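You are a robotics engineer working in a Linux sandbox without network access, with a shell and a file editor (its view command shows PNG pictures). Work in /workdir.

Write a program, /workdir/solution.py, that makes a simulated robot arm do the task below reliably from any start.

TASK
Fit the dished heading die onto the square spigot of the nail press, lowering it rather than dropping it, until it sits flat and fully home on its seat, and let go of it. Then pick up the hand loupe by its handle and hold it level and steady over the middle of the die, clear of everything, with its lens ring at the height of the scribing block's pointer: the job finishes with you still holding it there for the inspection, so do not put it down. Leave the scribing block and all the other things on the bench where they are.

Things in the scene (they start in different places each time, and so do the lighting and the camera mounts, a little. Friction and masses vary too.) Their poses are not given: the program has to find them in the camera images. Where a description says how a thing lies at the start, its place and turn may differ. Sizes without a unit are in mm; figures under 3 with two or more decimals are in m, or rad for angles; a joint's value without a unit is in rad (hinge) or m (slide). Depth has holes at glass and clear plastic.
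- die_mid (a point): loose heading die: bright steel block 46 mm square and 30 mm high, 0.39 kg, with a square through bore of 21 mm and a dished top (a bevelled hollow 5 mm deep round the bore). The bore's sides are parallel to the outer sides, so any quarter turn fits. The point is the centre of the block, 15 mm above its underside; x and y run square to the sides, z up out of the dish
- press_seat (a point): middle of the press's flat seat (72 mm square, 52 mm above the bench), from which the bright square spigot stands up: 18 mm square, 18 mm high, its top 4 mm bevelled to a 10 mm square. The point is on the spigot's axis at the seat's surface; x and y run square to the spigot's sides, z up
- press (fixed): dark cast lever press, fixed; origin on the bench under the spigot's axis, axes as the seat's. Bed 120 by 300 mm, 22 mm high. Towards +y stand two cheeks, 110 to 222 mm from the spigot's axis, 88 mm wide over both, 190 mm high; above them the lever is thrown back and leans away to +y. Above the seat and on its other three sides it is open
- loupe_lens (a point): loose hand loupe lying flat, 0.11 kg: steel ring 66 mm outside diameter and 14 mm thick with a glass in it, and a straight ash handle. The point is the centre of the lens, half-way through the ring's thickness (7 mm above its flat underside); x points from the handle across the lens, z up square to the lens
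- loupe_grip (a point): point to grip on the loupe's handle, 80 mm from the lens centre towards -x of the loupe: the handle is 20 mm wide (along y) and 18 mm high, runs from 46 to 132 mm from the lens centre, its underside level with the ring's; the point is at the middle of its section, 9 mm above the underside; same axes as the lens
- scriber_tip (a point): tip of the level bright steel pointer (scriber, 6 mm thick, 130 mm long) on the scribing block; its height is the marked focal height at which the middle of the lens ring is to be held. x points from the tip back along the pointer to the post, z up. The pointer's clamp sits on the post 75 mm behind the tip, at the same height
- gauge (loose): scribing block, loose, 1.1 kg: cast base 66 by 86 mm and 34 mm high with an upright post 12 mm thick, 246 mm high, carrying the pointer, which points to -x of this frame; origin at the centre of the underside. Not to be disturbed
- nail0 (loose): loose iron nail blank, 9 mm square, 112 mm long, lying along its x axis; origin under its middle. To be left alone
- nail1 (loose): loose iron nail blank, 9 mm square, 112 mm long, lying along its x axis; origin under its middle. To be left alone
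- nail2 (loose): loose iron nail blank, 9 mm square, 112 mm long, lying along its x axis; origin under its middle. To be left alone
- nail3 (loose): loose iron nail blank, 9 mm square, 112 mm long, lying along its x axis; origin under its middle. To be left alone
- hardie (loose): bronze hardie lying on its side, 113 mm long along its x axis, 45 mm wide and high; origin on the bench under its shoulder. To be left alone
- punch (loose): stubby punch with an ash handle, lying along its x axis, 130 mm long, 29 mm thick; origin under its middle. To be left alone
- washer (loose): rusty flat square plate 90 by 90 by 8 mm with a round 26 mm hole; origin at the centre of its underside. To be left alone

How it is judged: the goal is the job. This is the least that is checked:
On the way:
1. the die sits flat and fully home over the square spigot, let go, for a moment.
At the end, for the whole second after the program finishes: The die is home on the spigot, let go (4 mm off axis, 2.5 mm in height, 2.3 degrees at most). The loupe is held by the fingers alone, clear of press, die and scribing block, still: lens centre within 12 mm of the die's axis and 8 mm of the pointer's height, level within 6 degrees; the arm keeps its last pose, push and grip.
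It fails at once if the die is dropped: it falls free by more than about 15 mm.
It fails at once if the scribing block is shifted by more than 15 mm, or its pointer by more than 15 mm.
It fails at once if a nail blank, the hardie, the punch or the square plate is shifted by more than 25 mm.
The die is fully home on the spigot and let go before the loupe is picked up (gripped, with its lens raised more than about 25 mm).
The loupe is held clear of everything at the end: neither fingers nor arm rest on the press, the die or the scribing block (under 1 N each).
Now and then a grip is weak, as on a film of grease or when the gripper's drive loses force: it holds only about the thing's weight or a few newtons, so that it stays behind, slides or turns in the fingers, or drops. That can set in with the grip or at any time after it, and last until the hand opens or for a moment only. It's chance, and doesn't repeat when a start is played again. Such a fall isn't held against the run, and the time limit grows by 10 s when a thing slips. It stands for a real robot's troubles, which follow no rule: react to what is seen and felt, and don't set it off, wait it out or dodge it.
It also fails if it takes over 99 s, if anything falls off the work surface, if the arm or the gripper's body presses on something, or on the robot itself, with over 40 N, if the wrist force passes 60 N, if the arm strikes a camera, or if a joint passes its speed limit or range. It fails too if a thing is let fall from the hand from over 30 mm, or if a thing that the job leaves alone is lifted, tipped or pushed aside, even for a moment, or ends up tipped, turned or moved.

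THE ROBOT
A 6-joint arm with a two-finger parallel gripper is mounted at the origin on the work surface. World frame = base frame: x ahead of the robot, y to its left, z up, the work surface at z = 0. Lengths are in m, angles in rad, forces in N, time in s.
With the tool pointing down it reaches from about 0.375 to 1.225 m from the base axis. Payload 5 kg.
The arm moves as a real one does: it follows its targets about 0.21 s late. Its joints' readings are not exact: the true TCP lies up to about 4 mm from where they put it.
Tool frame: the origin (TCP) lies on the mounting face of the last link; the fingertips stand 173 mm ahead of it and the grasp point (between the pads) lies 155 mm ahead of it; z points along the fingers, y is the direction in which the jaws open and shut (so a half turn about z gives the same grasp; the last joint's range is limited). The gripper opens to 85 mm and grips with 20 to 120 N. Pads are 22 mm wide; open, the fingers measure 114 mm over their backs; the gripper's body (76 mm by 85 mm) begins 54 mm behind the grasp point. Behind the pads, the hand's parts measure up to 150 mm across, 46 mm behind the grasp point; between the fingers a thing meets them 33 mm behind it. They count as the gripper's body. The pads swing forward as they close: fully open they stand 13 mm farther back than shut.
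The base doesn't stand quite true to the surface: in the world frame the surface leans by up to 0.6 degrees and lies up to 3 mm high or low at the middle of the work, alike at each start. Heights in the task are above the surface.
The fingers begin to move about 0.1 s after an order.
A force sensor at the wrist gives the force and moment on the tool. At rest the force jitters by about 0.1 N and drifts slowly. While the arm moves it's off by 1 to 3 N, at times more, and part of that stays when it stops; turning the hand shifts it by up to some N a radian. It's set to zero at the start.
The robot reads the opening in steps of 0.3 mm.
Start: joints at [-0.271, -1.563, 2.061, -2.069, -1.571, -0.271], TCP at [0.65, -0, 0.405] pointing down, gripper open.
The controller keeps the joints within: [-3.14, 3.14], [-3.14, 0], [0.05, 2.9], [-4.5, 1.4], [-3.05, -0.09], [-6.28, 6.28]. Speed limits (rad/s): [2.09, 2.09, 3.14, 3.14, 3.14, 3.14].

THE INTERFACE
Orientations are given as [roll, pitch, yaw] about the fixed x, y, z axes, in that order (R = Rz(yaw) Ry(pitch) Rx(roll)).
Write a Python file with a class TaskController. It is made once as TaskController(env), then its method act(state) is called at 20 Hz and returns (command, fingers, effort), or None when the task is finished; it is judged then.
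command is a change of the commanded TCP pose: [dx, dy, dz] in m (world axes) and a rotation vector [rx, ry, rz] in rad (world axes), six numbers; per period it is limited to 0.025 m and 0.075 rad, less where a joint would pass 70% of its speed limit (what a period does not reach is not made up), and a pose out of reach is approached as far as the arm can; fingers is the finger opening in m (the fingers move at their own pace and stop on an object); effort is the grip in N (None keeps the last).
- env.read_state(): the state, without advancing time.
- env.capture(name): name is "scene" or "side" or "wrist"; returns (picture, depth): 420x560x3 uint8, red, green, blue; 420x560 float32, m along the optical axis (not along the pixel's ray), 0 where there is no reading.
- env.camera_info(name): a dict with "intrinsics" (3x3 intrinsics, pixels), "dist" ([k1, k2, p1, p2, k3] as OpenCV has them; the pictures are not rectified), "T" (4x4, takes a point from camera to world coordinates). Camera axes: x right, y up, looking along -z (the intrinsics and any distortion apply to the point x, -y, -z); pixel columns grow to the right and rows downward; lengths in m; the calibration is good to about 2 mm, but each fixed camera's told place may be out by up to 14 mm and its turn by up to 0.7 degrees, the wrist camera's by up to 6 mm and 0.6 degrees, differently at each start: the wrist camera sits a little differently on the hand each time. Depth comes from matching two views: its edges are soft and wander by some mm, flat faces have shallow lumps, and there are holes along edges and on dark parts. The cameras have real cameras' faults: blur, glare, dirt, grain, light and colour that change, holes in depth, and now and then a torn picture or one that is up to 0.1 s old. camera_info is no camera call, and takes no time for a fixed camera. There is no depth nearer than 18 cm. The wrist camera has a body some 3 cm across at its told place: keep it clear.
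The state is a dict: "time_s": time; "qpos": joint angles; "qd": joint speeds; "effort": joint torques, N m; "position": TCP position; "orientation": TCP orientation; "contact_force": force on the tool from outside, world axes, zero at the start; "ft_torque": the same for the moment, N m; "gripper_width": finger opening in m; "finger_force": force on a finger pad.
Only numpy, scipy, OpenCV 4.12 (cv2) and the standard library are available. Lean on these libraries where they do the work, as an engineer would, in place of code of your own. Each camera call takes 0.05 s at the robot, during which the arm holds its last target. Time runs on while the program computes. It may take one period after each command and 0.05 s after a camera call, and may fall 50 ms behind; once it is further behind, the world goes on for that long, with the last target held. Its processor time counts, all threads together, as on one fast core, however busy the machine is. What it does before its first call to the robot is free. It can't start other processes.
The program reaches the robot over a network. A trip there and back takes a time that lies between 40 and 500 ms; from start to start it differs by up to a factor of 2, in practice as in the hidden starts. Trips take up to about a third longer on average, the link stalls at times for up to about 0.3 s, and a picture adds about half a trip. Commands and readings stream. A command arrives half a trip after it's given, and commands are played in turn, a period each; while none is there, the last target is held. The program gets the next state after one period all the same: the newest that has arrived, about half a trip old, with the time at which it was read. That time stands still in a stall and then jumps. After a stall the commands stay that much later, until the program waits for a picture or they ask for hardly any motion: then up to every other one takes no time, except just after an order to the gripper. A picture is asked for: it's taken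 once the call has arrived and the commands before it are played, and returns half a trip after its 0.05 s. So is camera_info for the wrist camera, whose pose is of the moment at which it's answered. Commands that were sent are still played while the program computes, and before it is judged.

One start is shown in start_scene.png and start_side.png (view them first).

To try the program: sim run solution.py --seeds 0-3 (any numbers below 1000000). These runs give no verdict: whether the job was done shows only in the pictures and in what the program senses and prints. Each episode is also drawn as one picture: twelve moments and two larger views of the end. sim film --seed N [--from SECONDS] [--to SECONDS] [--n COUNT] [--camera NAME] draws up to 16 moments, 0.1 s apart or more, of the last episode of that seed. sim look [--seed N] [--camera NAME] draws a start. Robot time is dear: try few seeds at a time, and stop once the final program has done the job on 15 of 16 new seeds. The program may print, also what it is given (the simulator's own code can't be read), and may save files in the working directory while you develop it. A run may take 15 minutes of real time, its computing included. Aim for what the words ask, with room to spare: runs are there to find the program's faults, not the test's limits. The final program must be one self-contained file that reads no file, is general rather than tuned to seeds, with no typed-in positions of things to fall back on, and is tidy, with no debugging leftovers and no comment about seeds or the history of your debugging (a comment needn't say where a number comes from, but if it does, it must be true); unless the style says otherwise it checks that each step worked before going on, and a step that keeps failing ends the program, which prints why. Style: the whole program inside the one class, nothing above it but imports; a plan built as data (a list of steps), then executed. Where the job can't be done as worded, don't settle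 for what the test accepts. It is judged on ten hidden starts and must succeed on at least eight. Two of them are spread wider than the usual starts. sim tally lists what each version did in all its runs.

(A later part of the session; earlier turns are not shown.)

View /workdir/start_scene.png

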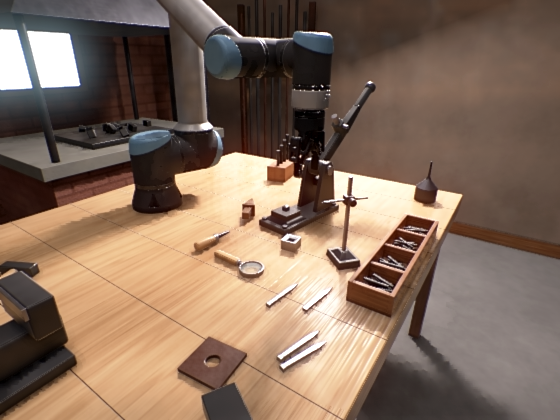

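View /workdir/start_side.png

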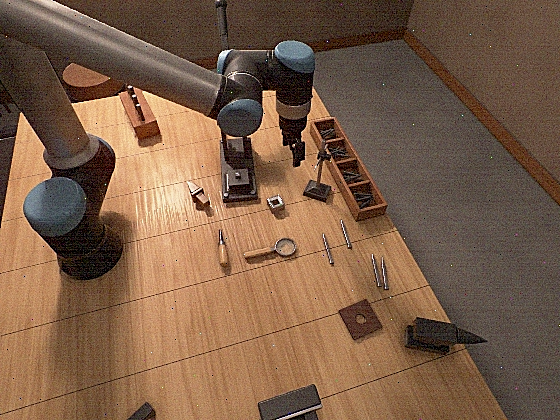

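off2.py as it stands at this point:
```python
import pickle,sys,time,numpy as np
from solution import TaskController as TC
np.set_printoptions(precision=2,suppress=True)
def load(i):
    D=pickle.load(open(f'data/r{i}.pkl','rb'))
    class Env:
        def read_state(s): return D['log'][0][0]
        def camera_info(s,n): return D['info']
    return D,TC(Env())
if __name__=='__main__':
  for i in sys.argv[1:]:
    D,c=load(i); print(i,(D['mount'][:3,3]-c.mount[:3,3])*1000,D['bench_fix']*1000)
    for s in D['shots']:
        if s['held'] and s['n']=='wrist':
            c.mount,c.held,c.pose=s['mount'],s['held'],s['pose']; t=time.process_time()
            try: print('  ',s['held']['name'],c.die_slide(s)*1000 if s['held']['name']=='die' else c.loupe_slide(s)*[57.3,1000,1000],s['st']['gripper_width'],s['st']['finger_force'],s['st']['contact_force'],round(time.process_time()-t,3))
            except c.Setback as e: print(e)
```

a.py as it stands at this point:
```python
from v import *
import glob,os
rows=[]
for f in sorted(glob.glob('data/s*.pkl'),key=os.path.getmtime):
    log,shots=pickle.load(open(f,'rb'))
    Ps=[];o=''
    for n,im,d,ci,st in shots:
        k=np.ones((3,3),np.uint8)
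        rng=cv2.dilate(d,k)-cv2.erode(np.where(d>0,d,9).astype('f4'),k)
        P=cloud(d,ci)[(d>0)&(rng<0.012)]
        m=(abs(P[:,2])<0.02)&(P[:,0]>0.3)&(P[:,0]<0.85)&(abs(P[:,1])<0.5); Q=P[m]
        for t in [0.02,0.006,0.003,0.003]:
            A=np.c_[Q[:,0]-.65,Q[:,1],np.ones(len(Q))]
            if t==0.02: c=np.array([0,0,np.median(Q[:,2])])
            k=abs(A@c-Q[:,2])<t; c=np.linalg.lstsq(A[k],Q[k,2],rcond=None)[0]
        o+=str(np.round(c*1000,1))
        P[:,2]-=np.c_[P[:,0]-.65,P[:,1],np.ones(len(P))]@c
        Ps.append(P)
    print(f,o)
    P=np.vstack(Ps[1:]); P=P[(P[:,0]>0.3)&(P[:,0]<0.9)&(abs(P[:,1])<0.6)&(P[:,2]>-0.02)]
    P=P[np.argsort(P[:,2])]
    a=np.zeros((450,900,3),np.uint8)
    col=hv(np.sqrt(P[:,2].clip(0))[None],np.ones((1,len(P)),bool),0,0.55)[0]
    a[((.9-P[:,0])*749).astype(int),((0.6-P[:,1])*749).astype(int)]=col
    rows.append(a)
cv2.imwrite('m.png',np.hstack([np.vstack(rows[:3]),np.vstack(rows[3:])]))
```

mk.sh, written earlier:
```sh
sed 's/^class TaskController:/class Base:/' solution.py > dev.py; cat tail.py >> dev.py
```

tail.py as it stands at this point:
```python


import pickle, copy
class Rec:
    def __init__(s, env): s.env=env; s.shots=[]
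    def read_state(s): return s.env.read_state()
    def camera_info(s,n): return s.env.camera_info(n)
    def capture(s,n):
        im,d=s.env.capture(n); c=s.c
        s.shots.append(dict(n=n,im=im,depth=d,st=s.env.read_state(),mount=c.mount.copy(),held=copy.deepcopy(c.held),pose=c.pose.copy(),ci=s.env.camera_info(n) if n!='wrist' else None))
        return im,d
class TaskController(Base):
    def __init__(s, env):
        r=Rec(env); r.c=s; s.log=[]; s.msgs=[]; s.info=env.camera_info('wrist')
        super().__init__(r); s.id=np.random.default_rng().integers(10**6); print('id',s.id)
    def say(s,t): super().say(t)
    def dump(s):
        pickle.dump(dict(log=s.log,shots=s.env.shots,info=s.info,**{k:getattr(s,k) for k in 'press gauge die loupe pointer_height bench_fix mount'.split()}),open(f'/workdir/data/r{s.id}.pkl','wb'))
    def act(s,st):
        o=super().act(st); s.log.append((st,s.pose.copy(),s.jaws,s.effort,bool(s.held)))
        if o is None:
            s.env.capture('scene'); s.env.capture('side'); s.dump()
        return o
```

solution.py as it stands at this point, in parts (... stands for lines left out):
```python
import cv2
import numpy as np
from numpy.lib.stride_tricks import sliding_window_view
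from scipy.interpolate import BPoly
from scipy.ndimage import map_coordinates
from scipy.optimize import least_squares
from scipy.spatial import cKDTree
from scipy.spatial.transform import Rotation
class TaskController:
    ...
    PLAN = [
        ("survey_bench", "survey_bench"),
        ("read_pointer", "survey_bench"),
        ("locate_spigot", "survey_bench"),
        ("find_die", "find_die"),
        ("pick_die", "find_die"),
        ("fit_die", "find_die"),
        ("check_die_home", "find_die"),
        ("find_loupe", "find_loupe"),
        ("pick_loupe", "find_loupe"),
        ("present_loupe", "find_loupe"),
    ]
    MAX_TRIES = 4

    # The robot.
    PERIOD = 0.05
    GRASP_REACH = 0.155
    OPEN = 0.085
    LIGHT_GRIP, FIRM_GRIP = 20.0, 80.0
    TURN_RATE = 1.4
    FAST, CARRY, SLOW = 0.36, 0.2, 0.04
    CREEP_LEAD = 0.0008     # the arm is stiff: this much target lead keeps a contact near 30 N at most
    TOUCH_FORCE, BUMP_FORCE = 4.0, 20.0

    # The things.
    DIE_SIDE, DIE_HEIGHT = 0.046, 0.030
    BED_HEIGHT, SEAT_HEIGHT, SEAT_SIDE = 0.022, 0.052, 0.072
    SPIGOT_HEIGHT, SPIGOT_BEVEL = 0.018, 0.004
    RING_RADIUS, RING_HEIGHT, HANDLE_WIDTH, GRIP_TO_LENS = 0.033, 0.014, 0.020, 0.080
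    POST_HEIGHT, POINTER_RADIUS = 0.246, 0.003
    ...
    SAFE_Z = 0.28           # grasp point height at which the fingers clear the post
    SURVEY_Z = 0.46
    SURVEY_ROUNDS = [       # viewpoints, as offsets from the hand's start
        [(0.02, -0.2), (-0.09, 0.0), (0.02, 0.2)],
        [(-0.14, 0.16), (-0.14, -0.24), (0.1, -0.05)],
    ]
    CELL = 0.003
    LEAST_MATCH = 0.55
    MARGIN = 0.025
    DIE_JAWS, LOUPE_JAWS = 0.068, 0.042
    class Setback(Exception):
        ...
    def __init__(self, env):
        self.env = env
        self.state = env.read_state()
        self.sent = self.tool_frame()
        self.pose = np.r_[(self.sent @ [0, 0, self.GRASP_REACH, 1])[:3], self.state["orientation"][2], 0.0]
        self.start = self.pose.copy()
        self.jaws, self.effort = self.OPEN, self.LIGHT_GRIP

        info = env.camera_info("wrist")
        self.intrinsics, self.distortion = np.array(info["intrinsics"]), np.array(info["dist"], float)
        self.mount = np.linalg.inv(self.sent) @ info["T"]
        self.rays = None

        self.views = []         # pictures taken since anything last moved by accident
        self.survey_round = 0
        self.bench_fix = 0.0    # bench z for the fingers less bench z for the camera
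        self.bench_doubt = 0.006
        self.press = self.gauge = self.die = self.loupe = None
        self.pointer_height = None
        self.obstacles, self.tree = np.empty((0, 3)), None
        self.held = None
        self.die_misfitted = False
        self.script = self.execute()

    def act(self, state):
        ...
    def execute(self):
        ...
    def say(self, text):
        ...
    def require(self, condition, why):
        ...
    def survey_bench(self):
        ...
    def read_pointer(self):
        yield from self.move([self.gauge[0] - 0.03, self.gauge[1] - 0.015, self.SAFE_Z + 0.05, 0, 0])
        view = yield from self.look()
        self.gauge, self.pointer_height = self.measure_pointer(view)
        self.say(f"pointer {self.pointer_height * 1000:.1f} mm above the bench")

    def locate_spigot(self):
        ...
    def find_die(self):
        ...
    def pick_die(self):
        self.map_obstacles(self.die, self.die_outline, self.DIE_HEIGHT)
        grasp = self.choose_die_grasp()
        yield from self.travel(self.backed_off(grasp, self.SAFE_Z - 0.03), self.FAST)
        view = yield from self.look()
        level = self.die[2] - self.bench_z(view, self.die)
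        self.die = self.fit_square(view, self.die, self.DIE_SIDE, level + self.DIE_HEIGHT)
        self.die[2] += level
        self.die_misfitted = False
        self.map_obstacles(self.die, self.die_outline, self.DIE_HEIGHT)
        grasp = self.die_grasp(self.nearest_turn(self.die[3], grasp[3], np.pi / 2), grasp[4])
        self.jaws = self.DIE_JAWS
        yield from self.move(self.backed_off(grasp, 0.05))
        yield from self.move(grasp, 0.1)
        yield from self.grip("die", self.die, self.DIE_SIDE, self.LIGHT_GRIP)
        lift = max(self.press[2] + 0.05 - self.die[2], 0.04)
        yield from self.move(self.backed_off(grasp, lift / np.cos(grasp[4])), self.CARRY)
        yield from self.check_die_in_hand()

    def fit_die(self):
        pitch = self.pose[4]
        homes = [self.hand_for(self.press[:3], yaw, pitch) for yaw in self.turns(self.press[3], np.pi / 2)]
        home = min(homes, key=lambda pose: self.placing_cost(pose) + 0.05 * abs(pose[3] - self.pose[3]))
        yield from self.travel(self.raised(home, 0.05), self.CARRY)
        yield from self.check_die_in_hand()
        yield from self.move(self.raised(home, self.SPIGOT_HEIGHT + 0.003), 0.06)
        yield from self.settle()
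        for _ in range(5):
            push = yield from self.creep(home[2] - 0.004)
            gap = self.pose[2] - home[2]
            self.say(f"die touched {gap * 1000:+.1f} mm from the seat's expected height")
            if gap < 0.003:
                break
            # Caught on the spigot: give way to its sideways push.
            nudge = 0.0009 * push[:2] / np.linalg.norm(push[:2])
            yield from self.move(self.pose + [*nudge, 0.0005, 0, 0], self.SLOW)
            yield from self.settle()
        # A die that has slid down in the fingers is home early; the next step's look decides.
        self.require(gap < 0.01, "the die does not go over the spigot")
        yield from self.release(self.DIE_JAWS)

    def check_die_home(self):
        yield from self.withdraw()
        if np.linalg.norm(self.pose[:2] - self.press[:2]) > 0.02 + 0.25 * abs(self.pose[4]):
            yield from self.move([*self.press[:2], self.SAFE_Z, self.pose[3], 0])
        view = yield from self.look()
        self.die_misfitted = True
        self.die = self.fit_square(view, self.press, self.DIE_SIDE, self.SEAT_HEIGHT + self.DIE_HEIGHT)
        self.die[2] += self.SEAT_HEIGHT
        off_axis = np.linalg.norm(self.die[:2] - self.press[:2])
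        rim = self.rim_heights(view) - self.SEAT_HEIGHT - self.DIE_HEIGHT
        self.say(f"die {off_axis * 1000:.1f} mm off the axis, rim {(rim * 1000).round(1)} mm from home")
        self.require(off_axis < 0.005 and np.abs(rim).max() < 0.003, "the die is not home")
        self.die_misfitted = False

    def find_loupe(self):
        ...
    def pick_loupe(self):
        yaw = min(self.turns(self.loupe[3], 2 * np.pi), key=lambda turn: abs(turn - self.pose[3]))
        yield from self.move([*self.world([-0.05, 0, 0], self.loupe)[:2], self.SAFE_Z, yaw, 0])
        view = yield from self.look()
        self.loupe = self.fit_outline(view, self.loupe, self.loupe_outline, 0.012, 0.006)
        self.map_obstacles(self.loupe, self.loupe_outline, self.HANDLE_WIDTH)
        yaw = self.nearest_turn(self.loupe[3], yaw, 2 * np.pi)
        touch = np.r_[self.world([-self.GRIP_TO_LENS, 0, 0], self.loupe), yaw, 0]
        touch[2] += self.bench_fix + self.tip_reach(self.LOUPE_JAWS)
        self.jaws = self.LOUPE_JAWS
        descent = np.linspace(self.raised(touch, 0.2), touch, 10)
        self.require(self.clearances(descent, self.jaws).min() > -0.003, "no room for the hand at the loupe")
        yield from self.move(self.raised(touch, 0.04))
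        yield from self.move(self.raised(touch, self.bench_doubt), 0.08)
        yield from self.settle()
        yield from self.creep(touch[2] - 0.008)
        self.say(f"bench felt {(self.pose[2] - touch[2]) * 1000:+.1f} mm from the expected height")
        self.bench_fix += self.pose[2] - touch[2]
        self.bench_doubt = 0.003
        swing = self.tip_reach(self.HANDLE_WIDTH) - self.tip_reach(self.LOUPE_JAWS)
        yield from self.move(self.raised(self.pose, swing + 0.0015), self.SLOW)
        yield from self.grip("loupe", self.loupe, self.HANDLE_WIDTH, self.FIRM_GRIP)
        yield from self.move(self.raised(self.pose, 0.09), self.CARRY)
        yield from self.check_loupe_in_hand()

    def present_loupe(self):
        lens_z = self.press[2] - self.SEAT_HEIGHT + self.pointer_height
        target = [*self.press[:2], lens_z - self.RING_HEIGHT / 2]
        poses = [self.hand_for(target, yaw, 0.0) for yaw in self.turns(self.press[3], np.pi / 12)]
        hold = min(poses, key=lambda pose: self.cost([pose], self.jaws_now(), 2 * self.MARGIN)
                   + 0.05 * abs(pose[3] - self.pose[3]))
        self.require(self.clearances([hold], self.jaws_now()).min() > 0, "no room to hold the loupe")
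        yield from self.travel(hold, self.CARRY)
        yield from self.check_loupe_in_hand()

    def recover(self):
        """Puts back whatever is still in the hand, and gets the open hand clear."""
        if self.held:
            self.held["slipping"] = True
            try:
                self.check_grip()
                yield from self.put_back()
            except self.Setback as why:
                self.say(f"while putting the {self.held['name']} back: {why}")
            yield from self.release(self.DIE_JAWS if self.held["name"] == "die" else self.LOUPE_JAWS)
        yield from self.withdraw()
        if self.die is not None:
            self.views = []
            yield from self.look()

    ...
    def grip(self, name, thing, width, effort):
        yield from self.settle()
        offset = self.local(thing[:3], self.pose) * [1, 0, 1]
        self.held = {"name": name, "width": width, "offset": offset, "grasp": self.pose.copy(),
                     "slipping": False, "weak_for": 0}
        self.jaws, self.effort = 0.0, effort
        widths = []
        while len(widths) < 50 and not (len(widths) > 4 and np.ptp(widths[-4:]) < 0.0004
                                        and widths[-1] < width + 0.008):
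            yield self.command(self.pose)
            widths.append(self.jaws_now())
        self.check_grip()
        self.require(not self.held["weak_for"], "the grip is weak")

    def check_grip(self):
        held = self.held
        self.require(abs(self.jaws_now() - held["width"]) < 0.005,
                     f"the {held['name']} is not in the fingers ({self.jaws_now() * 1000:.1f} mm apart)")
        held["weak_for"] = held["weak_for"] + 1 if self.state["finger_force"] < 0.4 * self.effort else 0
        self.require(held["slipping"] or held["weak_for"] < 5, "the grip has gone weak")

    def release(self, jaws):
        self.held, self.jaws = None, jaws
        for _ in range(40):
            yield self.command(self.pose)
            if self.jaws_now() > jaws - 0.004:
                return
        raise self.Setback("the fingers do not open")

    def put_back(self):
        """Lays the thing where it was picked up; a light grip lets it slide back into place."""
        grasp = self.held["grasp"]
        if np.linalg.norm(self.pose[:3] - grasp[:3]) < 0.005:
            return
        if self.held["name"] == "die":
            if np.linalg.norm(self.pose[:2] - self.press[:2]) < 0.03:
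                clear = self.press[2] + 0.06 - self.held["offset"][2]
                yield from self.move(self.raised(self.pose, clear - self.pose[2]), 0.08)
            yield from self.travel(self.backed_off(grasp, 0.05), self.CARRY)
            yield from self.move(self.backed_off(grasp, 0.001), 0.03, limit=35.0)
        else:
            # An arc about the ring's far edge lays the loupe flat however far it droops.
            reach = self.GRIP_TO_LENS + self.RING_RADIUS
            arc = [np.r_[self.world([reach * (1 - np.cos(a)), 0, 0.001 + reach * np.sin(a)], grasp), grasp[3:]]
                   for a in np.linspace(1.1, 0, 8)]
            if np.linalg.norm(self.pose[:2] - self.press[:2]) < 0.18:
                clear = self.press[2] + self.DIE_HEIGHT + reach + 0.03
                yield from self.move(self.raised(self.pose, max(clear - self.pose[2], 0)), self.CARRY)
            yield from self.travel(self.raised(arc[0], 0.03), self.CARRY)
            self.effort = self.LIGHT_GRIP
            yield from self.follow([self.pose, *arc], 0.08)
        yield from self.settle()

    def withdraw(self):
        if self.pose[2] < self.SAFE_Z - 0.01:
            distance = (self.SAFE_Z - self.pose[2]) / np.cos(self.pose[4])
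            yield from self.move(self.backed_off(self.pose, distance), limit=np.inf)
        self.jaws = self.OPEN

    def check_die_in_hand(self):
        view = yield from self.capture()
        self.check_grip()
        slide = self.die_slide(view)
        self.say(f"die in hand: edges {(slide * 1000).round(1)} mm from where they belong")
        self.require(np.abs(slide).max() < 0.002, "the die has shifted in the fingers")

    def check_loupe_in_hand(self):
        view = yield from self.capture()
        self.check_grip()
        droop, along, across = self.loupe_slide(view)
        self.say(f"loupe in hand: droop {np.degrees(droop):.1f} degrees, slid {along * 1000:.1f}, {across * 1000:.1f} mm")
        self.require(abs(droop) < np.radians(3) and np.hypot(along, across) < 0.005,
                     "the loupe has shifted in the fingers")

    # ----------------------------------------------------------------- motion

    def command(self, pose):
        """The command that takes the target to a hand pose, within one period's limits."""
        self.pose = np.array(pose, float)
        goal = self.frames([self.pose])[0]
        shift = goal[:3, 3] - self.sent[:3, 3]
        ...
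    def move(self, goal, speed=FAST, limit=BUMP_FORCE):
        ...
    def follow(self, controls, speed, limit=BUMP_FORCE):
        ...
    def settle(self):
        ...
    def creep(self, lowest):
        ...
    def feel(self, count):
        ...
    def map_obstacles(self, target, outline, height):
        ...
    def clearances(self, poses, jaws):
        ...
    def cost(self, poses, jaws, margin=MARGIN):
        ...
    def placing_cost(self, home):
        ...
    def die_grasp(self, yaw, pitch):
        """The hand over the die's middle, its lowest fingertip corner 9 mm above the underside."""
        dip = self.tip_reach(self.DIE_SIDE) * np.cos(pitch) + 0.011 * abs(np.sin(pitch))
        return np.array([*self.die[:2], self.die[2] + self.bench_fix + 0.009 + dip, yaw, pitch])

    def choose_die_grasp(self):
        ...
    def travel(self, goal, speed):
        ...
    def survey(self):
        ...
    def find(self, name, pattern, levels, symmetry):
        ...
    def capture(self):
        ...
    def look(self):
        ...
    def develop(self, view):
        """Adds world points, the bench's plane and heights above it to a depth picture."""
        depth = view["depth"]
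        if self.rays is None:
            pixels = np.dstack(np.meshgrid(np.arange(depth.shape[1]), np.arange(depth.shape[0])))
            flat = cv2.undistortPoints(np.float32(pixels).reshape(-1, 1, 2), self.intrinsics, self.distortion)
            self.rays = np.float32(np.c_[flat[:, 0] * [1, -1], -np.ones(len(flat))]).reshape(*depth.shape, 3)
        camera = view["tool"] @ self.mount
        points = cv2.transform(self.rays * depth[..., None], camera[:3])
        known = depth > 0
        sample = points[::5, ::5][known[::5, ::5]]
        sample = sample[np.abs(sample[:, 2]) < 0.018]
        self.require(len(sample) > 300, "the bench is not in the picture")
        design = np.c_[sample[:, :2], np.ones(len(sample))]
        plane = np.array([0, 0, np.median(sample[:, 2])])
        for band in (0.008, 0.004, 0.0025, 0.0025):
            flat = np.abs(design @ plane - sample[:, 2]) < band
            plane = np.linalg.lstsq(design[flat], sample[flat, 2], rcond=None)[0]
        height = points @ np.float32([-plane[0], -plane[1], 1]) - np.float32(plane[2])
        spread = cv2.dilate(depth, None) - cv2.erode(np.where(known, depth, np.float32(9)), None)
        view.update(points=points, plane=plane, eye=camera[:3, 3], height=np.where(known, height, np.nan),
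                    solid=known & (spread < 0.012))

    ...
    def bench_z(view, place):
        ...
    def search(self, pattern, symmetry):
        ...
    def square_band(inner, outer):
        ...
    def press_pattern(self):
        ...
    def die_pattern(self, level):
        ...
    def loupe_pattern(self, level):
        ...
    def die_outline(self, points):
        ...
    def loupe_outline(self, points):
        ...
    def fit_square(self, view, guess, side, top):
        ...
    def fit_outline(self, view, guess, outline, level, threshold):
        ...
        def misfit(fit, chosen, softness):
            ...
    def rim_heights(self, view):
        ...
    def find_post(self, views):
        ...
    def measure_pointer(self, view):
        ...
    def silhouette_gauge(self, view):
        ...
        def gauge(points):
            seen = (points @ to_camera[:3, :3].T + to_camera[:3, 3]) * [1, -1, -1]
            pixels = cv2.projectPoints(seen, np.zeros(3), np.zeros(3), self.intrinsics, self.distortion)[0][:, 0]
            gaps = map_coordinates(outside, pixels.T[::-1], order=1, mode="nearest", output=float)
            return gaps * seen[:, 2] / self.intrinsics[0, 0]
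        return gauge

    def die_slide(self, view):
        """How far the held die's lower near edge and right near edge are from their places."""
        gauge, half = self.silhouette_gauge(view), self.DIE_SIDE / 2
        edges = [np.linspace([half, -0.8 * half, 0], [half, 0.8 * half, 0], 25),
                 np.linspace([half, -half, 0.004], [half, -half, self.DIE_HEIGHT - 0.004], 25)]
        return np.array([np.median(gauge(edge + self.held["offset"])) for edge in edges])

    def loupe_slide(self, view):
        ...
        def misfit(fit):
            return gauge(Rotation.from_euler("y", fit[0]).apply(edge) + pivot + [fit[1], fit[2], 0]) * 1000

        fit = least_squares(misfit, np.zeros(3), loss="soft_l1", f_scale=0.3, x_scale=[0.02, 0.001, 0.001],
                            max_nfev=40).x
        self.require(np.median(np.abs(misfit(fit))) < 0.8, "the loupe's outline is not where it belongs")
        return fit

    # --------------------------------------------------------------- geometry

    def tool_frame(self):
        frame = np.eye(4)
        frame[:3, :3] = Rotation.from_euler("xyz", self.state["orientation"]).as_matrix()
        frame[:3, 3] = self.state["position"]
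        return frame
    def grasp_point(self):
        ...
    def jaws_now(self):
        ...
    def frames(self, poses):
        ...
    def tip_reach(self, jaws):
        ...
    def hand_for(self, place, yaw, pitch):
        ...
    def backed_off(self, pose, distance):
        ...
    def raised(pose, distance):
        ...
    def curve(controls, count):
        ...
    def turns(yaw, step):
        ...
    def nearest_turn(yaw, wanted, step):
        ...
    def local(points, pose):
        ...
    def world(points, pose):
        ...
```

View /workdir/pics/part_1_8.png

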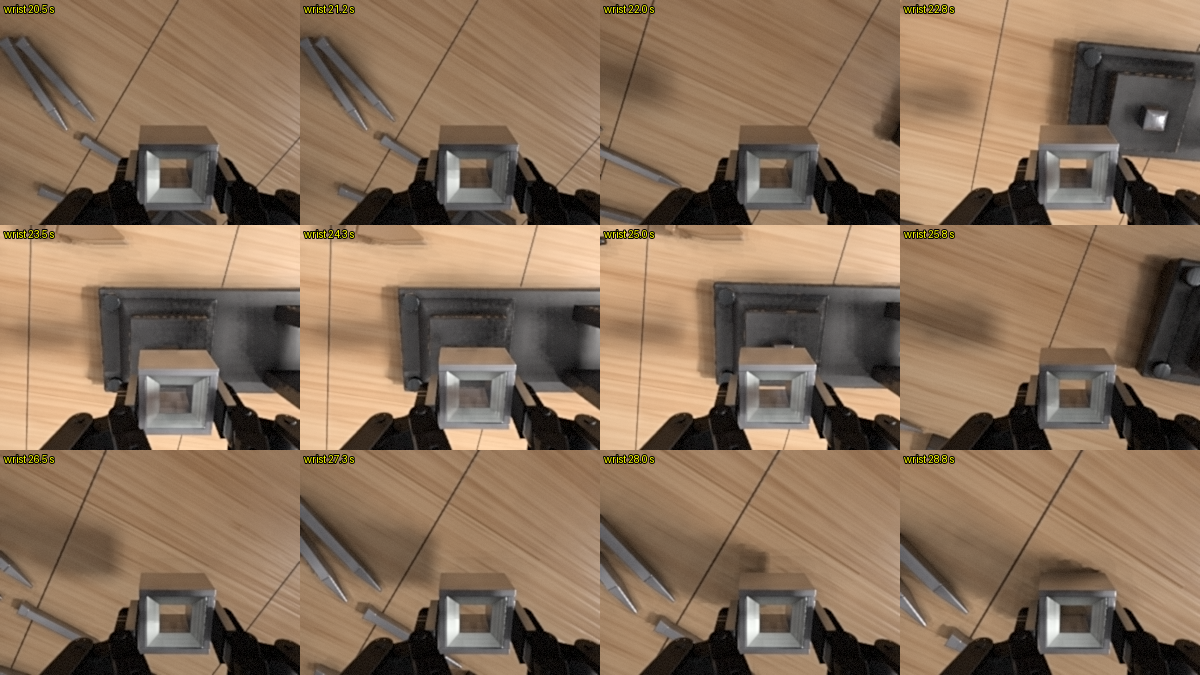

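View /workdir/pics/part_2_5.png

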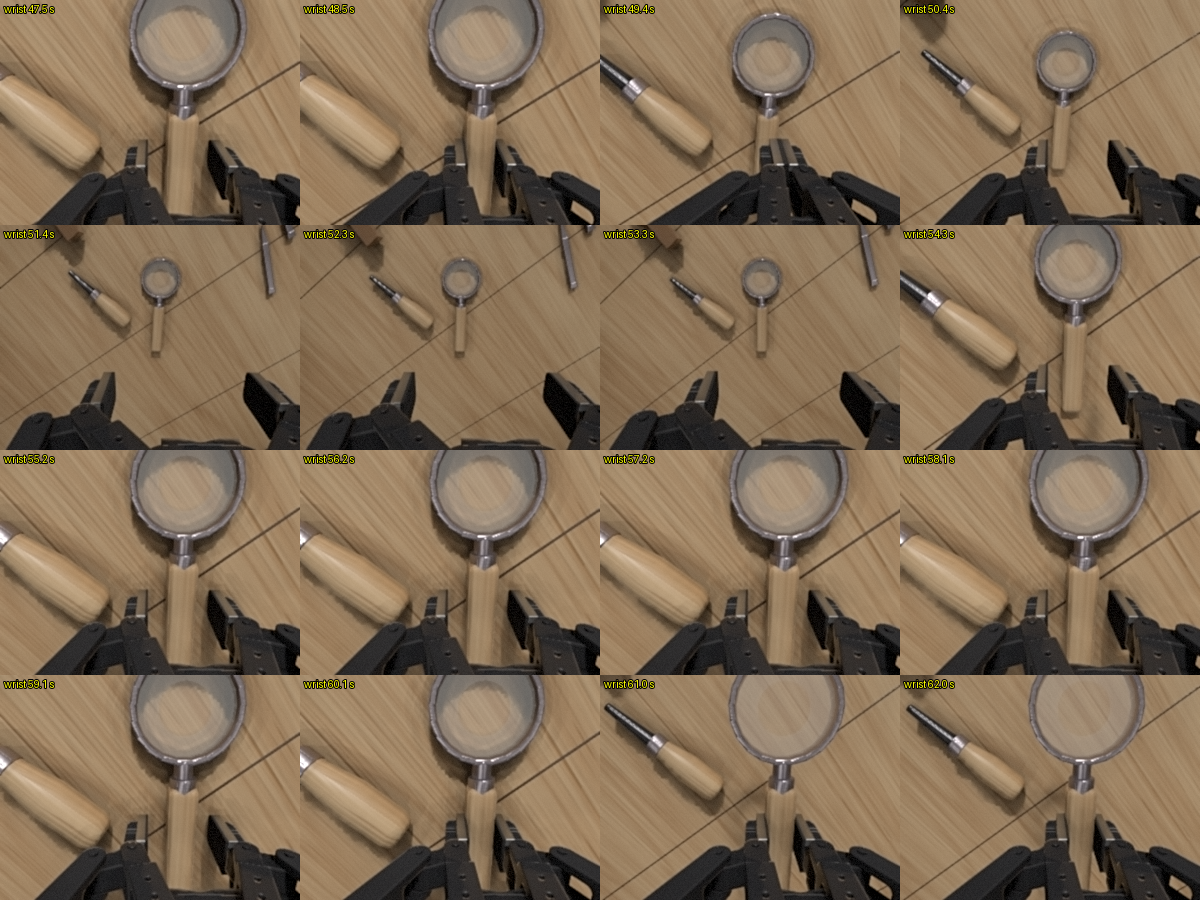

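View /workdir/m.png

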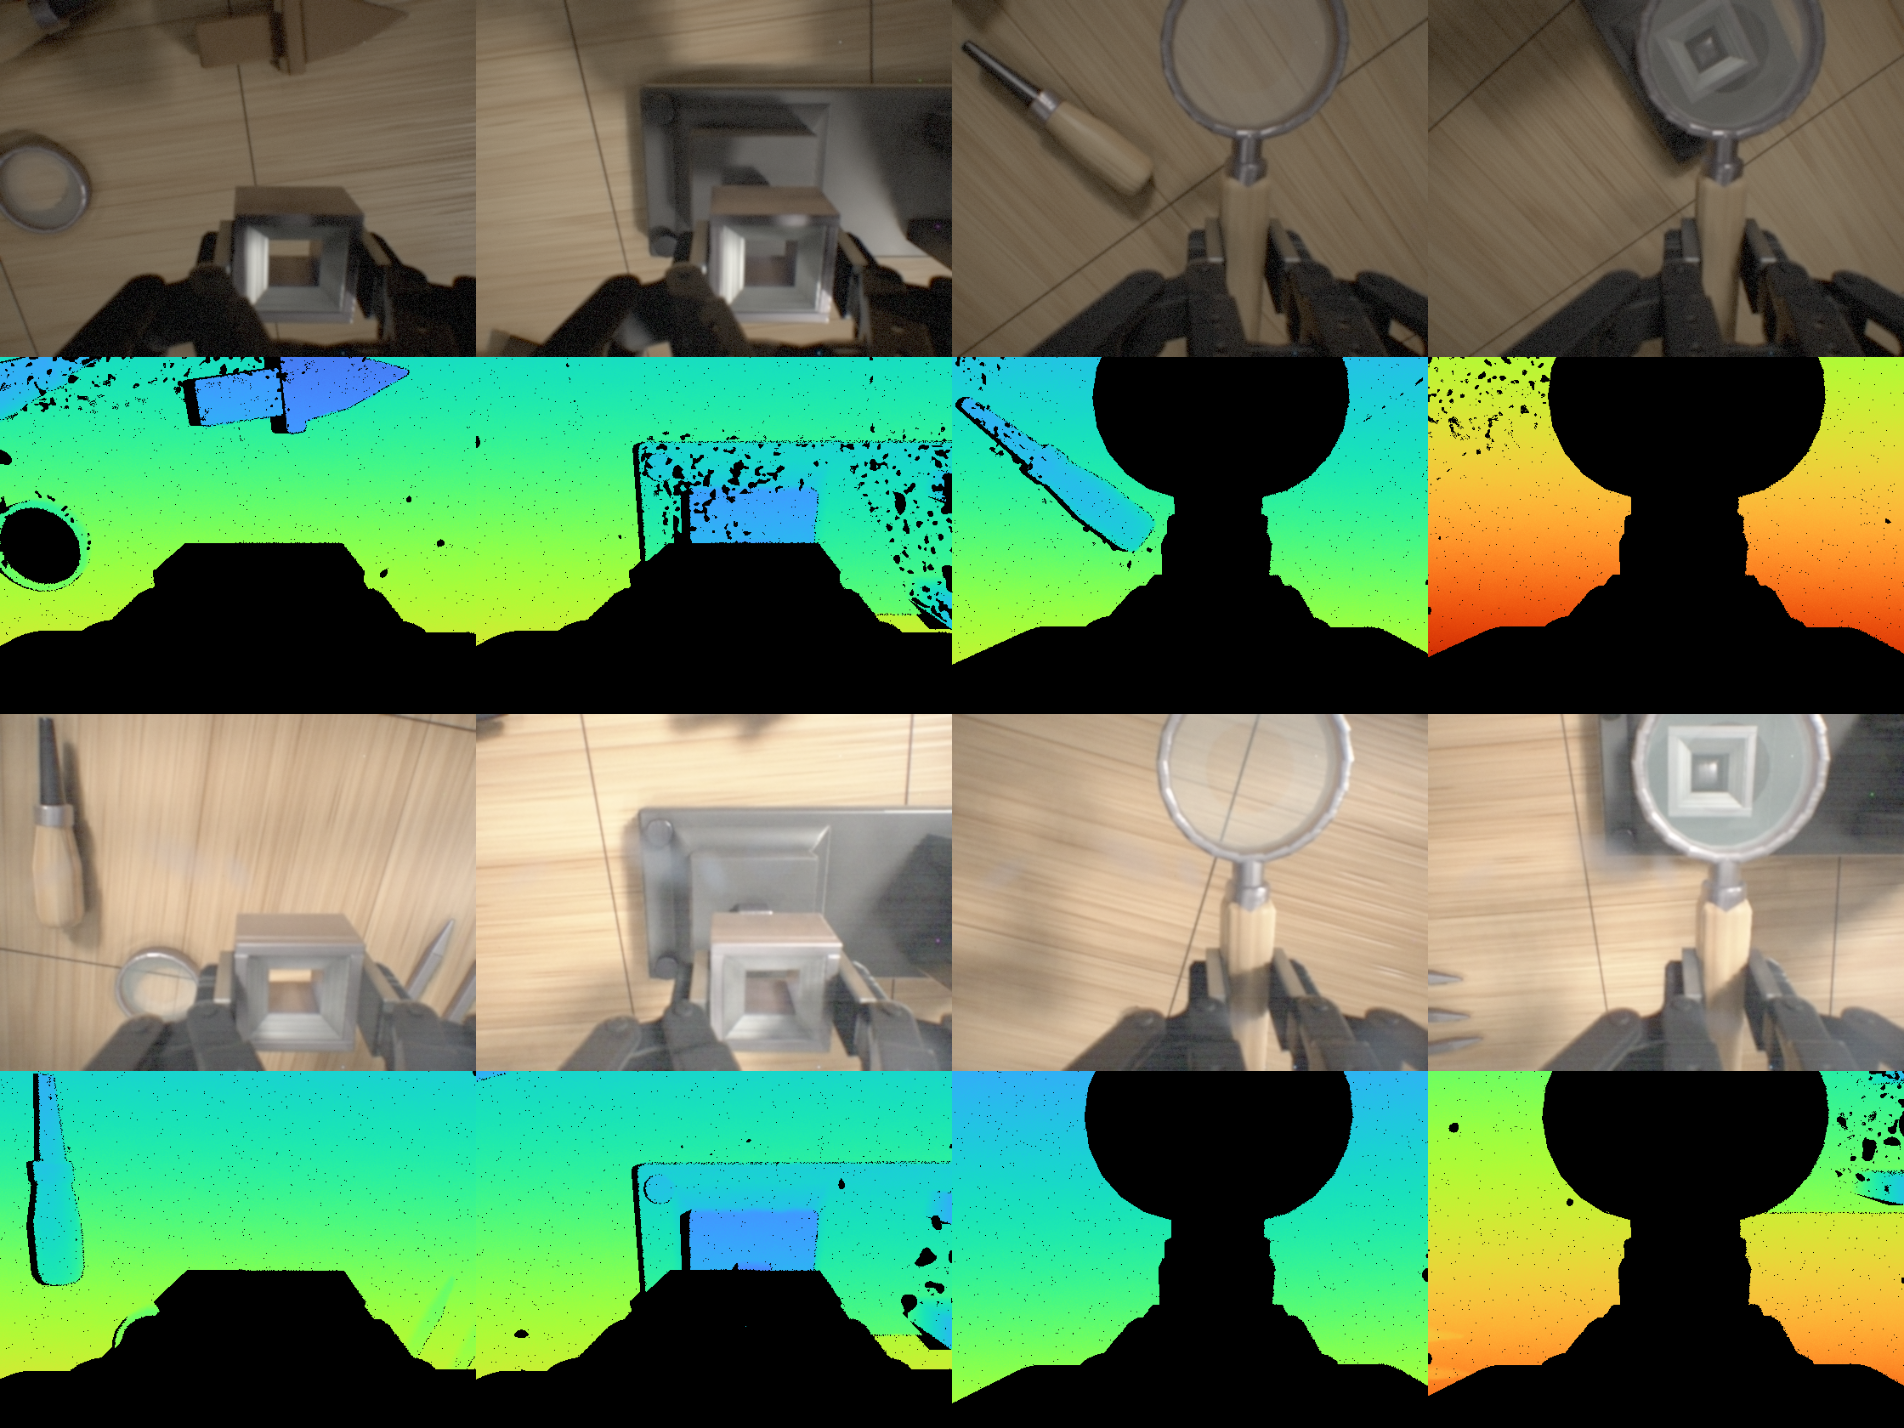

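```bash
cd /workdir; cat > a.py <<'E'
from off2 import *
np.set_printoptions(precision=1,suppress=True,linewidth=220)
for i in (86382,456197,969836,378664,578869,749511,127669):
    D,c=load(i); s=[s for s in D['shots'] if s['held'] and s['n']=='wrist'][-1]
    c.mount,c.held,c.pose=s['mount'],s['held'],s['pose']; g=c.silhouette_gauge(s)
    a=np.radians(np.arange(-165,-30,7.5)); ring=np.c_[.033*np.cos(a),.033*np.sin(a),a*0+.011]
    h=np.linspace([-.07,-.01,.013],[-.046,-.01,.013],7)
    print(i,g(ring+c.held['offset'])*1e3,g(h+c.held['offset'])*1e3,c.held['offset']*1e3,c.loupe_slide(s)*[57,1e3,1e3])
E
python3 a.py
```

```text
86382 [-0.3 -0.5  0.2  0.4  0.5  0.7  1.2  1.6  1.8  2.4  2.6  3.1  3.3  3.7  3.9  3.6  1.7 -0.8] [-4.8 -1.2  0.6  0.7  0.9  1.2  2.7] [ 80.   0. -19.] [ 4.6 -1.8  0.2]
456197 [ 0.6  0.8  0.7  0.7  0.4  0.4  0.2  0.5  0.4  0.4  0.3  0.3  0.5  0.2  0.5 -0.1 -1.4 -4.3] [-5.2 -1.6  0.1 -0.1 -0.3  0.3  1.6] [ 80.    0.  -20.1] [ 0.6  0.3 -0.1]
969836 [-1.5 -1.6 -1.4 -1.4 -1.6 -1.4 -1.5 -1.2 -1.4 -0.9 -0.9 -0.4 -0.4  0.   0.4 -1.5 -4.  -6.9] [-4.5 -0.9 -0.3 -0.4  0.1  0.8  2.3] [ 80.   -0.  -18.8] [-1.1 -1.6 -0.1]
378664 [-0.7 -0.8 -0.9 -0.7 -0.7 -0.5 -0.6 -0.2 -0.5 -0.  -0.3  0.2  0.1  0.1  0.5 -0.8 -3.3 -6.3] [-4.  -0.3  0.1  0.3  0.1  1.   2.4] [ 80.    0.  -27.4] [-0.3 -0.7  0.1]
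578869 [-1.4 -1.7 -1.5 -1.6 -1.8 -1.6 -1.9 -1.6 -1.9 -1.4 -1.5 -1.4 -1.1 -0.9 -1.6 -3.6 -6.  -8.9] [-4.  -0.3 -0.3 -0.4 -0.5  0.8  2.1] [ 80.    0.  -24.6] [-2.7 -1.2  0.1]
749511 [ 1.2  1.   1.   1.   0.8  1.1  0.8  1.   0.9  1.   0.9  0.9  1.   0.6  0.9 -0.8 -3.2 -6.1] [-4.9 -1.3  0.4  0.7  0.6  0.9  1.9] [ 80.    0.  -15.5] [0.9 0.6 0.4]
127669 [ 0.9  0.8  0.6  0.7  0.4  0.5  0.1  0.3 -0.4 -0.3 -0.4 -0.8 -0.5 -1.1 -0.7 -2.3 -4.8 -7.7] [-4.5 -0.9 -0.4 -0.1 -0.3  0.2  1.5] [ 80.   -0.  -20.3] [-0.6  1.  -0.1]
```

```bash
cd /workdir; cat > a.py <<'E'
from off2 import *
np.set_printoptions(precision=1,suppress=True,linewidth=220)
for i in (86382,456197,969836,378664,578869,749511,127669):
    D,c=load(i); c.mount=D['mount']; c.press=D['press']; V=[]
    for s in D['shots'][:6]:
        c.state=s['st']; v={'depth':s['depth'],'tool':c.tool_frame()}; c.develop(v); V.append(v)
    v=V[3]; g=c.find_post([v]); m=(np.linalg.norm(v['points'][...,:2]-g[:2],axis=2)<0.004)&(v['height']>0.23)
    seat=[]
    for v2 in V[4:6]:
        L=np.abs(c.local(v2['points'],c.press)[...,:2]).max(axis=2); seat.append(np.nanmedian(v2['height'][(L>.015)&(L<.03)&(v2['height']>.04)]))
    print(i,'post',round(np.median(v['height'][m])*1e3,1),'seat',np.array(seat)*1e3,'bench',np.array([c.bench_z(v,c.press) for v in V])*1e3)
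E
python3 a.py
```

```text
86382 post 245.6 seat [51.9 51.9] bench [3.6 3.9 3.3 3.  2.3 2.3]
456197 post 245.2 seat [52.  51.9] bench [2.2 2.2 1.5 1.3 1.3 1.3]
969836 post 246.7 seat [52.2 52.3] bench [2.4 2.5 1.9 2.6 2.1 2.1]
378664 post 247.0 seat [52.3 52.2] bench [-6.7 -6.7 -7.2 -6.7 -6.5 -6.4]
578869 post 247.3 seat [52.2 52.3] bench [-4.9 -4.7 -5.2 -4.5 -4.7 -4.7]
749511 post 245.4 seat [51.9 51.9] bench [6.  6.1 5.5 5.2 5.3 5.3]
127669 post 246.8 seat [52.2 52.2] bench [0.8 0.9 0.3 0.7 0.5 0.5]
```

```bash
cd /workdir; cat > ed.py <<'E'
s=open('solution.py').read()
def rep(a,b):
    global s
    assert s.count(a)==1,(s.count(a),a)
    s=s.replace(a,b)
def between(a,b,new):
    global s
    i=s.index(a); j=s.index(b,i); s=s[:i]+new+s[j:]
def save(): open('solution.py','w').write(s)
E
python3 - <<'E'
exec(open('ed.py').read())
rep("        self.rays = None\n","        self.rays, self.depth_scale = None, 1.0\n")
rep('''        self.gauge, self.pointer_height = self.measure_pointer(view)
''','''        # The post's known height calibrates the depth scale.
        from_post = self.local(view["points"], self.find_post([view]))
        top = view["height"][(np.hypot(from_post[..., 0], from_post[..., 1]) < 0.004)
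                             & (view["height"] > self.POST_HEIGHT - 0.015)]
        if len(top) > 20:
            self.depth_scale *= np.clip(self.POST_HEIGHT / np.median(top), 0.99, 1.01)
            self.develop(view)
        self.gauge, self.pointer_height = self.measure_pointer(view)
''')
rep('''        depth = view["depth"]
        if self.rays''','''        depth = view["depth"] * np.float32(self.depth_scale)
        if self.rays''')
rep("        self.bench_doubt = 0.006\n","        self.bench_felt = False\n")
rep("CREEP_LEAD = 0.0008     # the arm is stiff: this much target lead keeps a contact near 30 N at most","CREEP_LEAD = 0.0009     # the arm is stiff, some 40 N per mm: this lead bounds the force of a touch")
rep("LIGHT_GRIP, FIRM_GRIP = 20.0, 80.0","LIGHT_GRIP, DIE_GRIP, LOUPE_GRIP = 20.0, 35.0, 80.0")
rep("self.DIE_SIDE, self.LIGHT_GRIP)","self.DIE_SIDE, self.DIE_GRIP)")
rep("self.FIRM_GRIP","self.LOUPE_GRIP")
rep("0.009 + dip","0.01 + dip"); rep("corner 9 mm above","corner 10 mm above")
rep('''self.CARRY)
        yield from self.check_die_in_hand()

    def fit_die''','''self.CARRY)
        sag = yield from self.measure_die_sag()
        if sag > 0.003:
            yield from self.feel(6)
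            later = yield from self.measure_die_sag()
            self.require(later - sag < 0.001, "the die is sliding in the fingers")
        self.require(-0.006 < sag < 0.01, "the die has shifted in the fingers")
        self.require(not self.held["weak_for"], "the grip has gone weak")

    def fit_die''')
between("        yield from self.check_die_in_hand()\n        yield from self.move(self.raised(home","    def check_die_home",'''        sag = max((yield from self.measure_die_sag()), 0)
        yield from self.move(self.raised(home, self.SPIGOT_HEIGHT + 0.002 + sag), 0.06)
        yield from self.settle()
        for _ in range(5):
            push = yield from self.creep(home[2] - 0.004)
            gap = self.pose[2] - home[2]
            self.say(f"die touched {gap * 1000:+.1f} mm from the seat's expected height")
            if gap < 0.003 + sag:
                break
            # Caught on the spigot: give way to its sideways push.
            nudge = 0.0009 * push[:2] / np.linalg.norm(push[:2])
            yield from self.move(self.pose + [*nudge, 0.0005, 0, 0], self.SLOW)
            yield from self.settle()
        # A die that has slid down in the fingers is home early; the next step's look decides.
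        self.require(gap < 0.01 + sag, "the die does not go over the spigot")
        yield from self.release(self.DIE_JAWS)

''')
between("        yield from self.move(self.raised(touch, self.bench_doubt)","    def present_loupe",'''        if not self.bench_felt:
            yield from self.move(self.raised(touch, 0.008), 0.08)
            yield from self.settle()
            yield from self.creep(touch[2] - 0.008)
            error = self.pose[2] - touch[2]
            self.say(f"bench felt {error * 1000:+.1f} mm from the expected height")
            touch[2] += error
            self.bench_fix += error
            self.bench_felt = True
        swing = self.tip_reach(self.HANDLE_WIDTH) - self.tip_reach(self.LOUPE_JAWS)
        yield from self.move(self.raised(touch, swing + 0.0015), 0.06)
        yield from self.grip("loupe", self.loupe, self.HANDLE_WIDTH, self.LOUPE_GRIP)
        self.held["wary"] = True
        yield from self.move(self.raised(self.pose, 0.09), self.CARRY)
        yield from self.measure_loupe_sag()

''')
rep("lens_z - self.RING_HEIGHT / 2]",'lens_z - self.RING_HEIGHT / 2 + self.held["sag"]]')
rep('''        yield from self.travel(hold, self.CARRY)
        yield from self.check_loupe_in_hand()
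''','''        yield from self.travel(hold, self.CARRY)
        sag = self.held["sag"]
        yield from self.measure_loupe_sag()
        self.require(abs(self.held["sag"] - sag) < 0.002, "the loupe has sunk in the fingers")
        self.require(not self.held["weak_for"], "the grip has gone weak")
''')
rep('''            self.held["slipping"] = True
''','''            self.held.update(slipping=True, wary=False)
''')
rep('''"slipping": False, "weak_for": 0}''','''"sag": 0.0, "weak_for": 0, "wary": False, "slipping": False}''')
rep('''0.4 * self.effort else 0
        self.require(held["slipping"] or held["weak_for"] < 5''','''0.5 * self.effort else 0
        self.require(not held["wary"] or held["weak_for"] < 5''')
rep('''    def check_grip(self):
''','''    def check_grip(self):
        """The thing must be between the fingers; if wary, a lasting loss of force stops the move too."""
''')
between("    def put_back","    def withdraw",'''    def put_back(self):
        """Lowers the thing to where it was picked up, feeling for the end: it may hang low in the fingers."""
        grasp = self.held["grasp"]
        if np.linalg.norm(self.pose[:3] - grasp[:3]) < 0.003:
            return
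        from_press = np.linalg.norm(self.pose[:2] - self.press[:2])
        if self.held["name"] == "die":
            if from_press < 0.03:
                yield from self.move(self.raised(self.pose, self.press[2] + 0.06 - self.held["offset"][2]
                                                 - self.pose[2]), 0.08)
                yield from self.measure_die_sag()
            yield from self.travel(self.backed_off(grasp, 0.05), self.CARRY)
            yield from self.move(self.raised(grasp, max(self.held["sag"], 0) + 0.007), 0.06)
        else:
            # An arc about the ring's far edge lays the loupe flat however far it droops.
            reach = self.GRIP_TO_LENS + self.RING_RADIUS
            arc = [np.r_[self.world([reach * (1 - np.cos(a)), 0, reach * np.sin(a)], grasp), grasp[3:]]
                   for a in np.linspace(1.1, 0.125, 8)]
            if np.linalg.norm(self.pose[:2] - grasp[:2]) > 0.02:
                if from_press < 0.18:
                    clear = self.press[2] + self.DIE_HEIGHT + reach + 0.03
                    yield from self.move(self.raised(self.pose, max(clear - self.pose[2], 0)), self.CARRY)
                yield from self.travel(self.raised(arc[0], 0.03), self.CARRY)
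            self.effort = self.LIGHT_GRIP
            below = [pose for pose in arc if pose[2] < self.pose[2]]
            yield from self.follow([self.pose, *(below or [self.pose])], 0.1)
        yield from self.settle()
        yield from self.creep(grasp[2] - 0.004)

''')
between("    def check_die_in_hand","    # ----------------------------------------------------------------- motion",'''    def measure_die_sag(self):
        """How far the held die has slid down, from the place of its lower edge nearest the camera."""
        view = yield from self.capture()
        self.check_grip()
        gauge, half = self.silhouette_gauge(view), self.DIE_SIDE / 2
        edge = np.linspace([half, -0.8 * half, 0], [half, 0.8 * half, 0], 25) + self.held["offset"]
        sags = np.arange(-0.008, 0.0201, 0.0005)
        self.held["sag"] = min(sags, key=lambda sag: abs(np.percentile(gauge(edge - [0, 0, sag]), 70)))
        self.say(f"die in hand, {self.held['sag'] * 1000:.1f} mm low")
        return self.held["sag"]

    def measure_loupe_sag(self):
        """Checks that the held loupe is level and in its place, and notes how low its lens hangs."""
        for _ in range(2):
            view = yield from self.capture()
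            self.check_grip()
            (droop, along, across), misfit = self.fit_held_loupe(view)
            self.say(f"loupe in hand, drooping {np.degrees(droop):.1f} degrees, "
                     f"{np.hypot(along, across) * 1000:.1f} mm out of place")
            if misfit < 0.0008 and abs(droop) < np.radians(2.5) and np.hypot(along, across) < 0.005:
                self.held["sag"] = max(droop, 0) * self.GRIP_TO_LENS
                return
        raise self.Setback("the loupe has shifted in the fingers")

''')
between("    def die_slide","    # --------------------------------------------------------------- geometry",'''    def fit_held_loupe(self, view):
        """The held loupe's droop about the pads and slide along and across them, and the misfit left."""
        gauge = self.silhouette_gauge(view)
        angles = np.radians(np.linspace(-160, -68, 50))
        ring = np.c_[self.RING_RADIUS * np.cos(angles), self.RING_RADIUS * np.sin(angles), np.full(50, 0.011)]
        handle = np.linspace([-0.062, -self.HANDLE_WIDTH / 2, 0.013], [-0.054, -self.HANDLE_WIDTH / 2, 0.013], 15)
        pivot = self.held["offset"] + [-self.GRIP_TO_LENS, 0, 0.009]
        edge = np.vstack([ring, handle]) + self.held["offset"] - pivot

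        def misfit(fit):
            return gauge(Rotation.from_euler("y", fit[0]).apply(edge) + pivot + [fit[1], fit[2], 0]) * 1000

        fit = least_squares(misfit, np.zeros(3), loss="soft_l1", f_scale=0.3, x_scale=[0.02, 0.001, 0.001],
                            max_nfev=40)
        return fit.x, np.median(np.abs(fit.fun)) / 1000

''')
save()
E
sed -i 's/    def say(s,t): super().say(t)/    def say(s,t):\n        super().say(t)\n        if "fail" in t or "while" in t: s.dump()/' tail.py
sh mk.sh; sim run dev.py --seeds 8-13
```

```text
seed 8: ran (54.57 s, 0.53 s of it while the program computed)
  peaks (forces smoothed over 0.04 s; joint_speed as a share of its limit): {'wrist_N': 37.95, 'joint_speed': 0.44}
  printed:
    id 213780
    [  8.4 s] pointer 162.5 mm above the bench
    [ 13.9 s] spigot at [0.4636 0.1621 0.053  0.1518]
    [ 13.9 s] die at [ 0.6115 -0.1485  0.0033  0.5236], hand leaning 0 degrees
    [ 20.9 s] die in hand, 2.0 mm low
    [ 23.9 s] die in hand, 2.0 mm low
    [ 33.8 s] die touched +0.2 mm from the seat's expected height
    [ 36.0 s] die 1.8 mm off the axis, rim [-0.2  0.1  0.   0.2] mm from home
    [ 46.7 s] bench felt -0.2 mm from the expected height
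    [ 49.6 s] loupe in hand, drooping -1.6 degrees, 0.9 mm out of place
    [ 52.8 s] loupe in hand, drooping -1.7 degrees, 0.7 mm out of place
    [ 52.8 s] done: holding the loupe over the die
seed 9: stopped at 119.01 s: out of time (119.01 s, 1.12 s of it while the program computed)
  peaks (forces smoothed over 0.04 s; joint_speed as a share of its limit): {'wrist_N': 23.82, 'joint_speed': 0.54}
  printed:
    id 589237
    [  8.3 s] pointer 164.9 mm above the bench
    [ 13.6 s] spigot at [0.4951 0.2061 0.0542 0.152 ]
    [ 13.6 s] die at [0.5905 0.0435 0.0038 0.5236], hand leaning -28 degrees
    [ 21.1 s] die in hand, -8.0 mm low
    [ 21.1 s] pick_die failed: the die has shifted in the fingers
    [ 29.2 s] die at [0.5935 0.0465 0.0038 0.5236], hand leaning -28 degrees
    [ 35.4 s] die in hand, -8.0 mm low
    [ 35.4 s] pick_die failed: the die has shifted in the fingers
    [ 43.6 s] die at [0.5935 0.0465 0.0038 0.5236], hand leaning -28 degrees
    [ 49.8 s] die in hand, -7.0 mm low
    [ 49.8 s] pick_die failed: the die has shifted in the fingers
    [ 56.2 s] die at [0.5965 0.0465 0.0038 0.5236], hand leaning 20 degrees
    [ 63.7 s] die in hand, 0.0 mm low
    [ 66.2 s] die in hand, 0.0 mm low
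    [ 74.9 s] die touched +0.6 mm from the seat's expected height
    [ 77.1 s] die 1.8 mm off the axis, rim [-0.6 -1.  -0.1  0.3] mm from home
    [ 95.3 s] bench felt +1.7 mm from the expected height
    [ 98.4 s] loupe in hand, drooping 0.1 degrees, 0.4 mm out of place
    [102.8 s] loupe in hand, drooping 8.5 degrees, 0.3 mm out of place
    [103.1 s] loupe in hand, drooping 8.5 degrees, 0.3 mm out of place
    [103.1 s] present_loupe failed: the loupe has shifted in the fingers
seed 10: ran (55.94 s, 0.49 s of it while the program computed)
  peaks (forces smoothed over 0.04 s; joint_speed as a share of its limit): {'wrist_N': 24.57, 'joint_speed': 0.44}
  printed:
    id 527707
    [  8.8 s] pointer 158.1 mm above the bench
    [ 14.5 s] spigot at [0.5341 0.2302 0.0492 6.054 ]
    [ 14.5 s] die at [ 0.6115 -0.0435 -0.0012  0.3491], hand leaning 0 degrees
    [ 21.8 s] die in hand, -1.0 mm low
    [ 24.6 s] die in hand, -1.0 mm low
    [ 34.5 s] die touched +0.5 mm from the seat's expected height
    [ 36.9 s] die 0.8 mm off the axis, rim [-0.2 -0.   0.1  0.4] mm from home
    [ 46.9 s] bench felt +1.9 mm from the expected height
    [ 50.1 s] loupe in hand, drooping -1.2 degrees, 0.4 mm out of place
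    [ 53.9 s] loupe in hand, drooping -1.2 degrees, 0.4 mm out of place
    [ 53.9 s] done: holding the loupe over the die
seed 11: ran (49.1 s, 0.56 s of it while the program computed)
  peaks (forces smoothed over 0.04 s; joint_speed as a share of its limit): {'wrist_N': 17.36, 'joint_speed': 0.44}
  printed:
    id 619742
    [  8.0 s] pointer 179.5 mm above the bench
    [ 13.1 s] spigot at [0.5317 0.0817 0.0507 5.9911]
    [ 13.1 s] die at [ 0.4525 -0.0705 -0.002   1.3963], hand leaning 0 degrees
    [ 19.6 s] die in hand, 2.5 mm low
    [ 21.7 s] die in hand, 2.5 mm low
    [ 30.1 s] die touched +3.0 mm from the seat's expected height
    [ 32.2 s] die 1.3 mm off the axis, rim [-0.  -0.1 -0.1  0.3] mm from home
    [ 40.8 s] bench felt +2.4 mm from the expected height
    [ 43.8 s] loupe in hand, drooping -1.4 degrees, 0.6 mm out of place
    [ 47.3 s] loupe in hand, drooping -1.4 degrees, 0.6 mm out of place
    [ 47.3 s] done: holding the loupe over the die
seed 12: ran (52.71 s, 0.51 s of it while the program computed)
  peaks (forces smoothed over 0.04 s; joint_speed as a share of its limit): {'wrist_N': 18.6, 'joint_speed': 0.44}
  printed:
    id 537313
    [  8.3 s] pointer 171.0 mm above the bench
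    [ 13.6 s] spigot at [0.6425 0.2166 0.0569 6.0673]
    [ 13.6 s] die at [0.5725 0.0045 0.0049 0.1745], hand leaning 0 degrees
    [ 20.4 s] die in hand, 1.5 mm low
    [ 22.8 s] die in hand, 1.5 mm low
    [ 31.6 s] die touched +0.8 mm from the seat's expected height
    [ 34.0 s] die 1.0 mm off the axis, rim [-0.1 -0.  -0.3  0.2] mm from home
    [ 43.6 s] bench felt +0.4 mm from the expected height
    [ 46.7 s] loupe in hand, drooping -0.6 degrees, 0.7 mm out of place
    [ 50.8 s] loupe in hand, drooping -0.6 degrees, 0.8 mm out of place
    [ 50.8 s] done: holding the loupe over the die
seed 13: ran (54.05 s, 0.54 s of it while the program computed)
  peaks (forces smoothed over 0.04 s; joint_speed as a share of its limit): {'wrist_N': 14.66, 'joint_speed': 0.44}
  printed:
    id 570888
    [  8.2 s] pointer 173.1 mm above the bench
    [ 13.7 s] spigot at [0.5595 0.3191 0.0551 6.1227]
    [ 13.7 s] die at [ 0.4735 -0.1425  0.0032  0.1745], hand leaning 0 degrees
    [ 21.1 s] die in hand, 0.5 mm low
    [ 25.1 s] die in hand, 0.5 mm low
    [ 33.8 s] die touched +0.0 mm from the seat's expected height
    [ 36.0 s] die 1.2 mm off the axis, rim [-0.  -0.1 -0.2  0. ] mm from home
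    [ 45.6 s] bench felt -0.2 mm from the expected height
    [ 48.6 s] loupe in hand, drooping -1.3 degrees, 0.5 mm out of place
    [ 52.2 s] loupe in hand, drooping -1.4 degrees, 0.4 mm out of place
    [ 52.2 s] done: holding the loupe over the die
seed 8 drawn, picture: /workdir/pics/film_24_8.png
seed 9 drawn, picture: /workdir/pics/film_24_9.png
seed 10 drawn, picture: /workdir/pics/film_24_10.png
seed 11 drawn, picture: /workdir/pics/film_24_11.png
seed 12 drawn, picture: /workdir/pics/film_24_12.png
seed 13 drawn, picture: /workdir/pics/film_24_13.png
6 run
```

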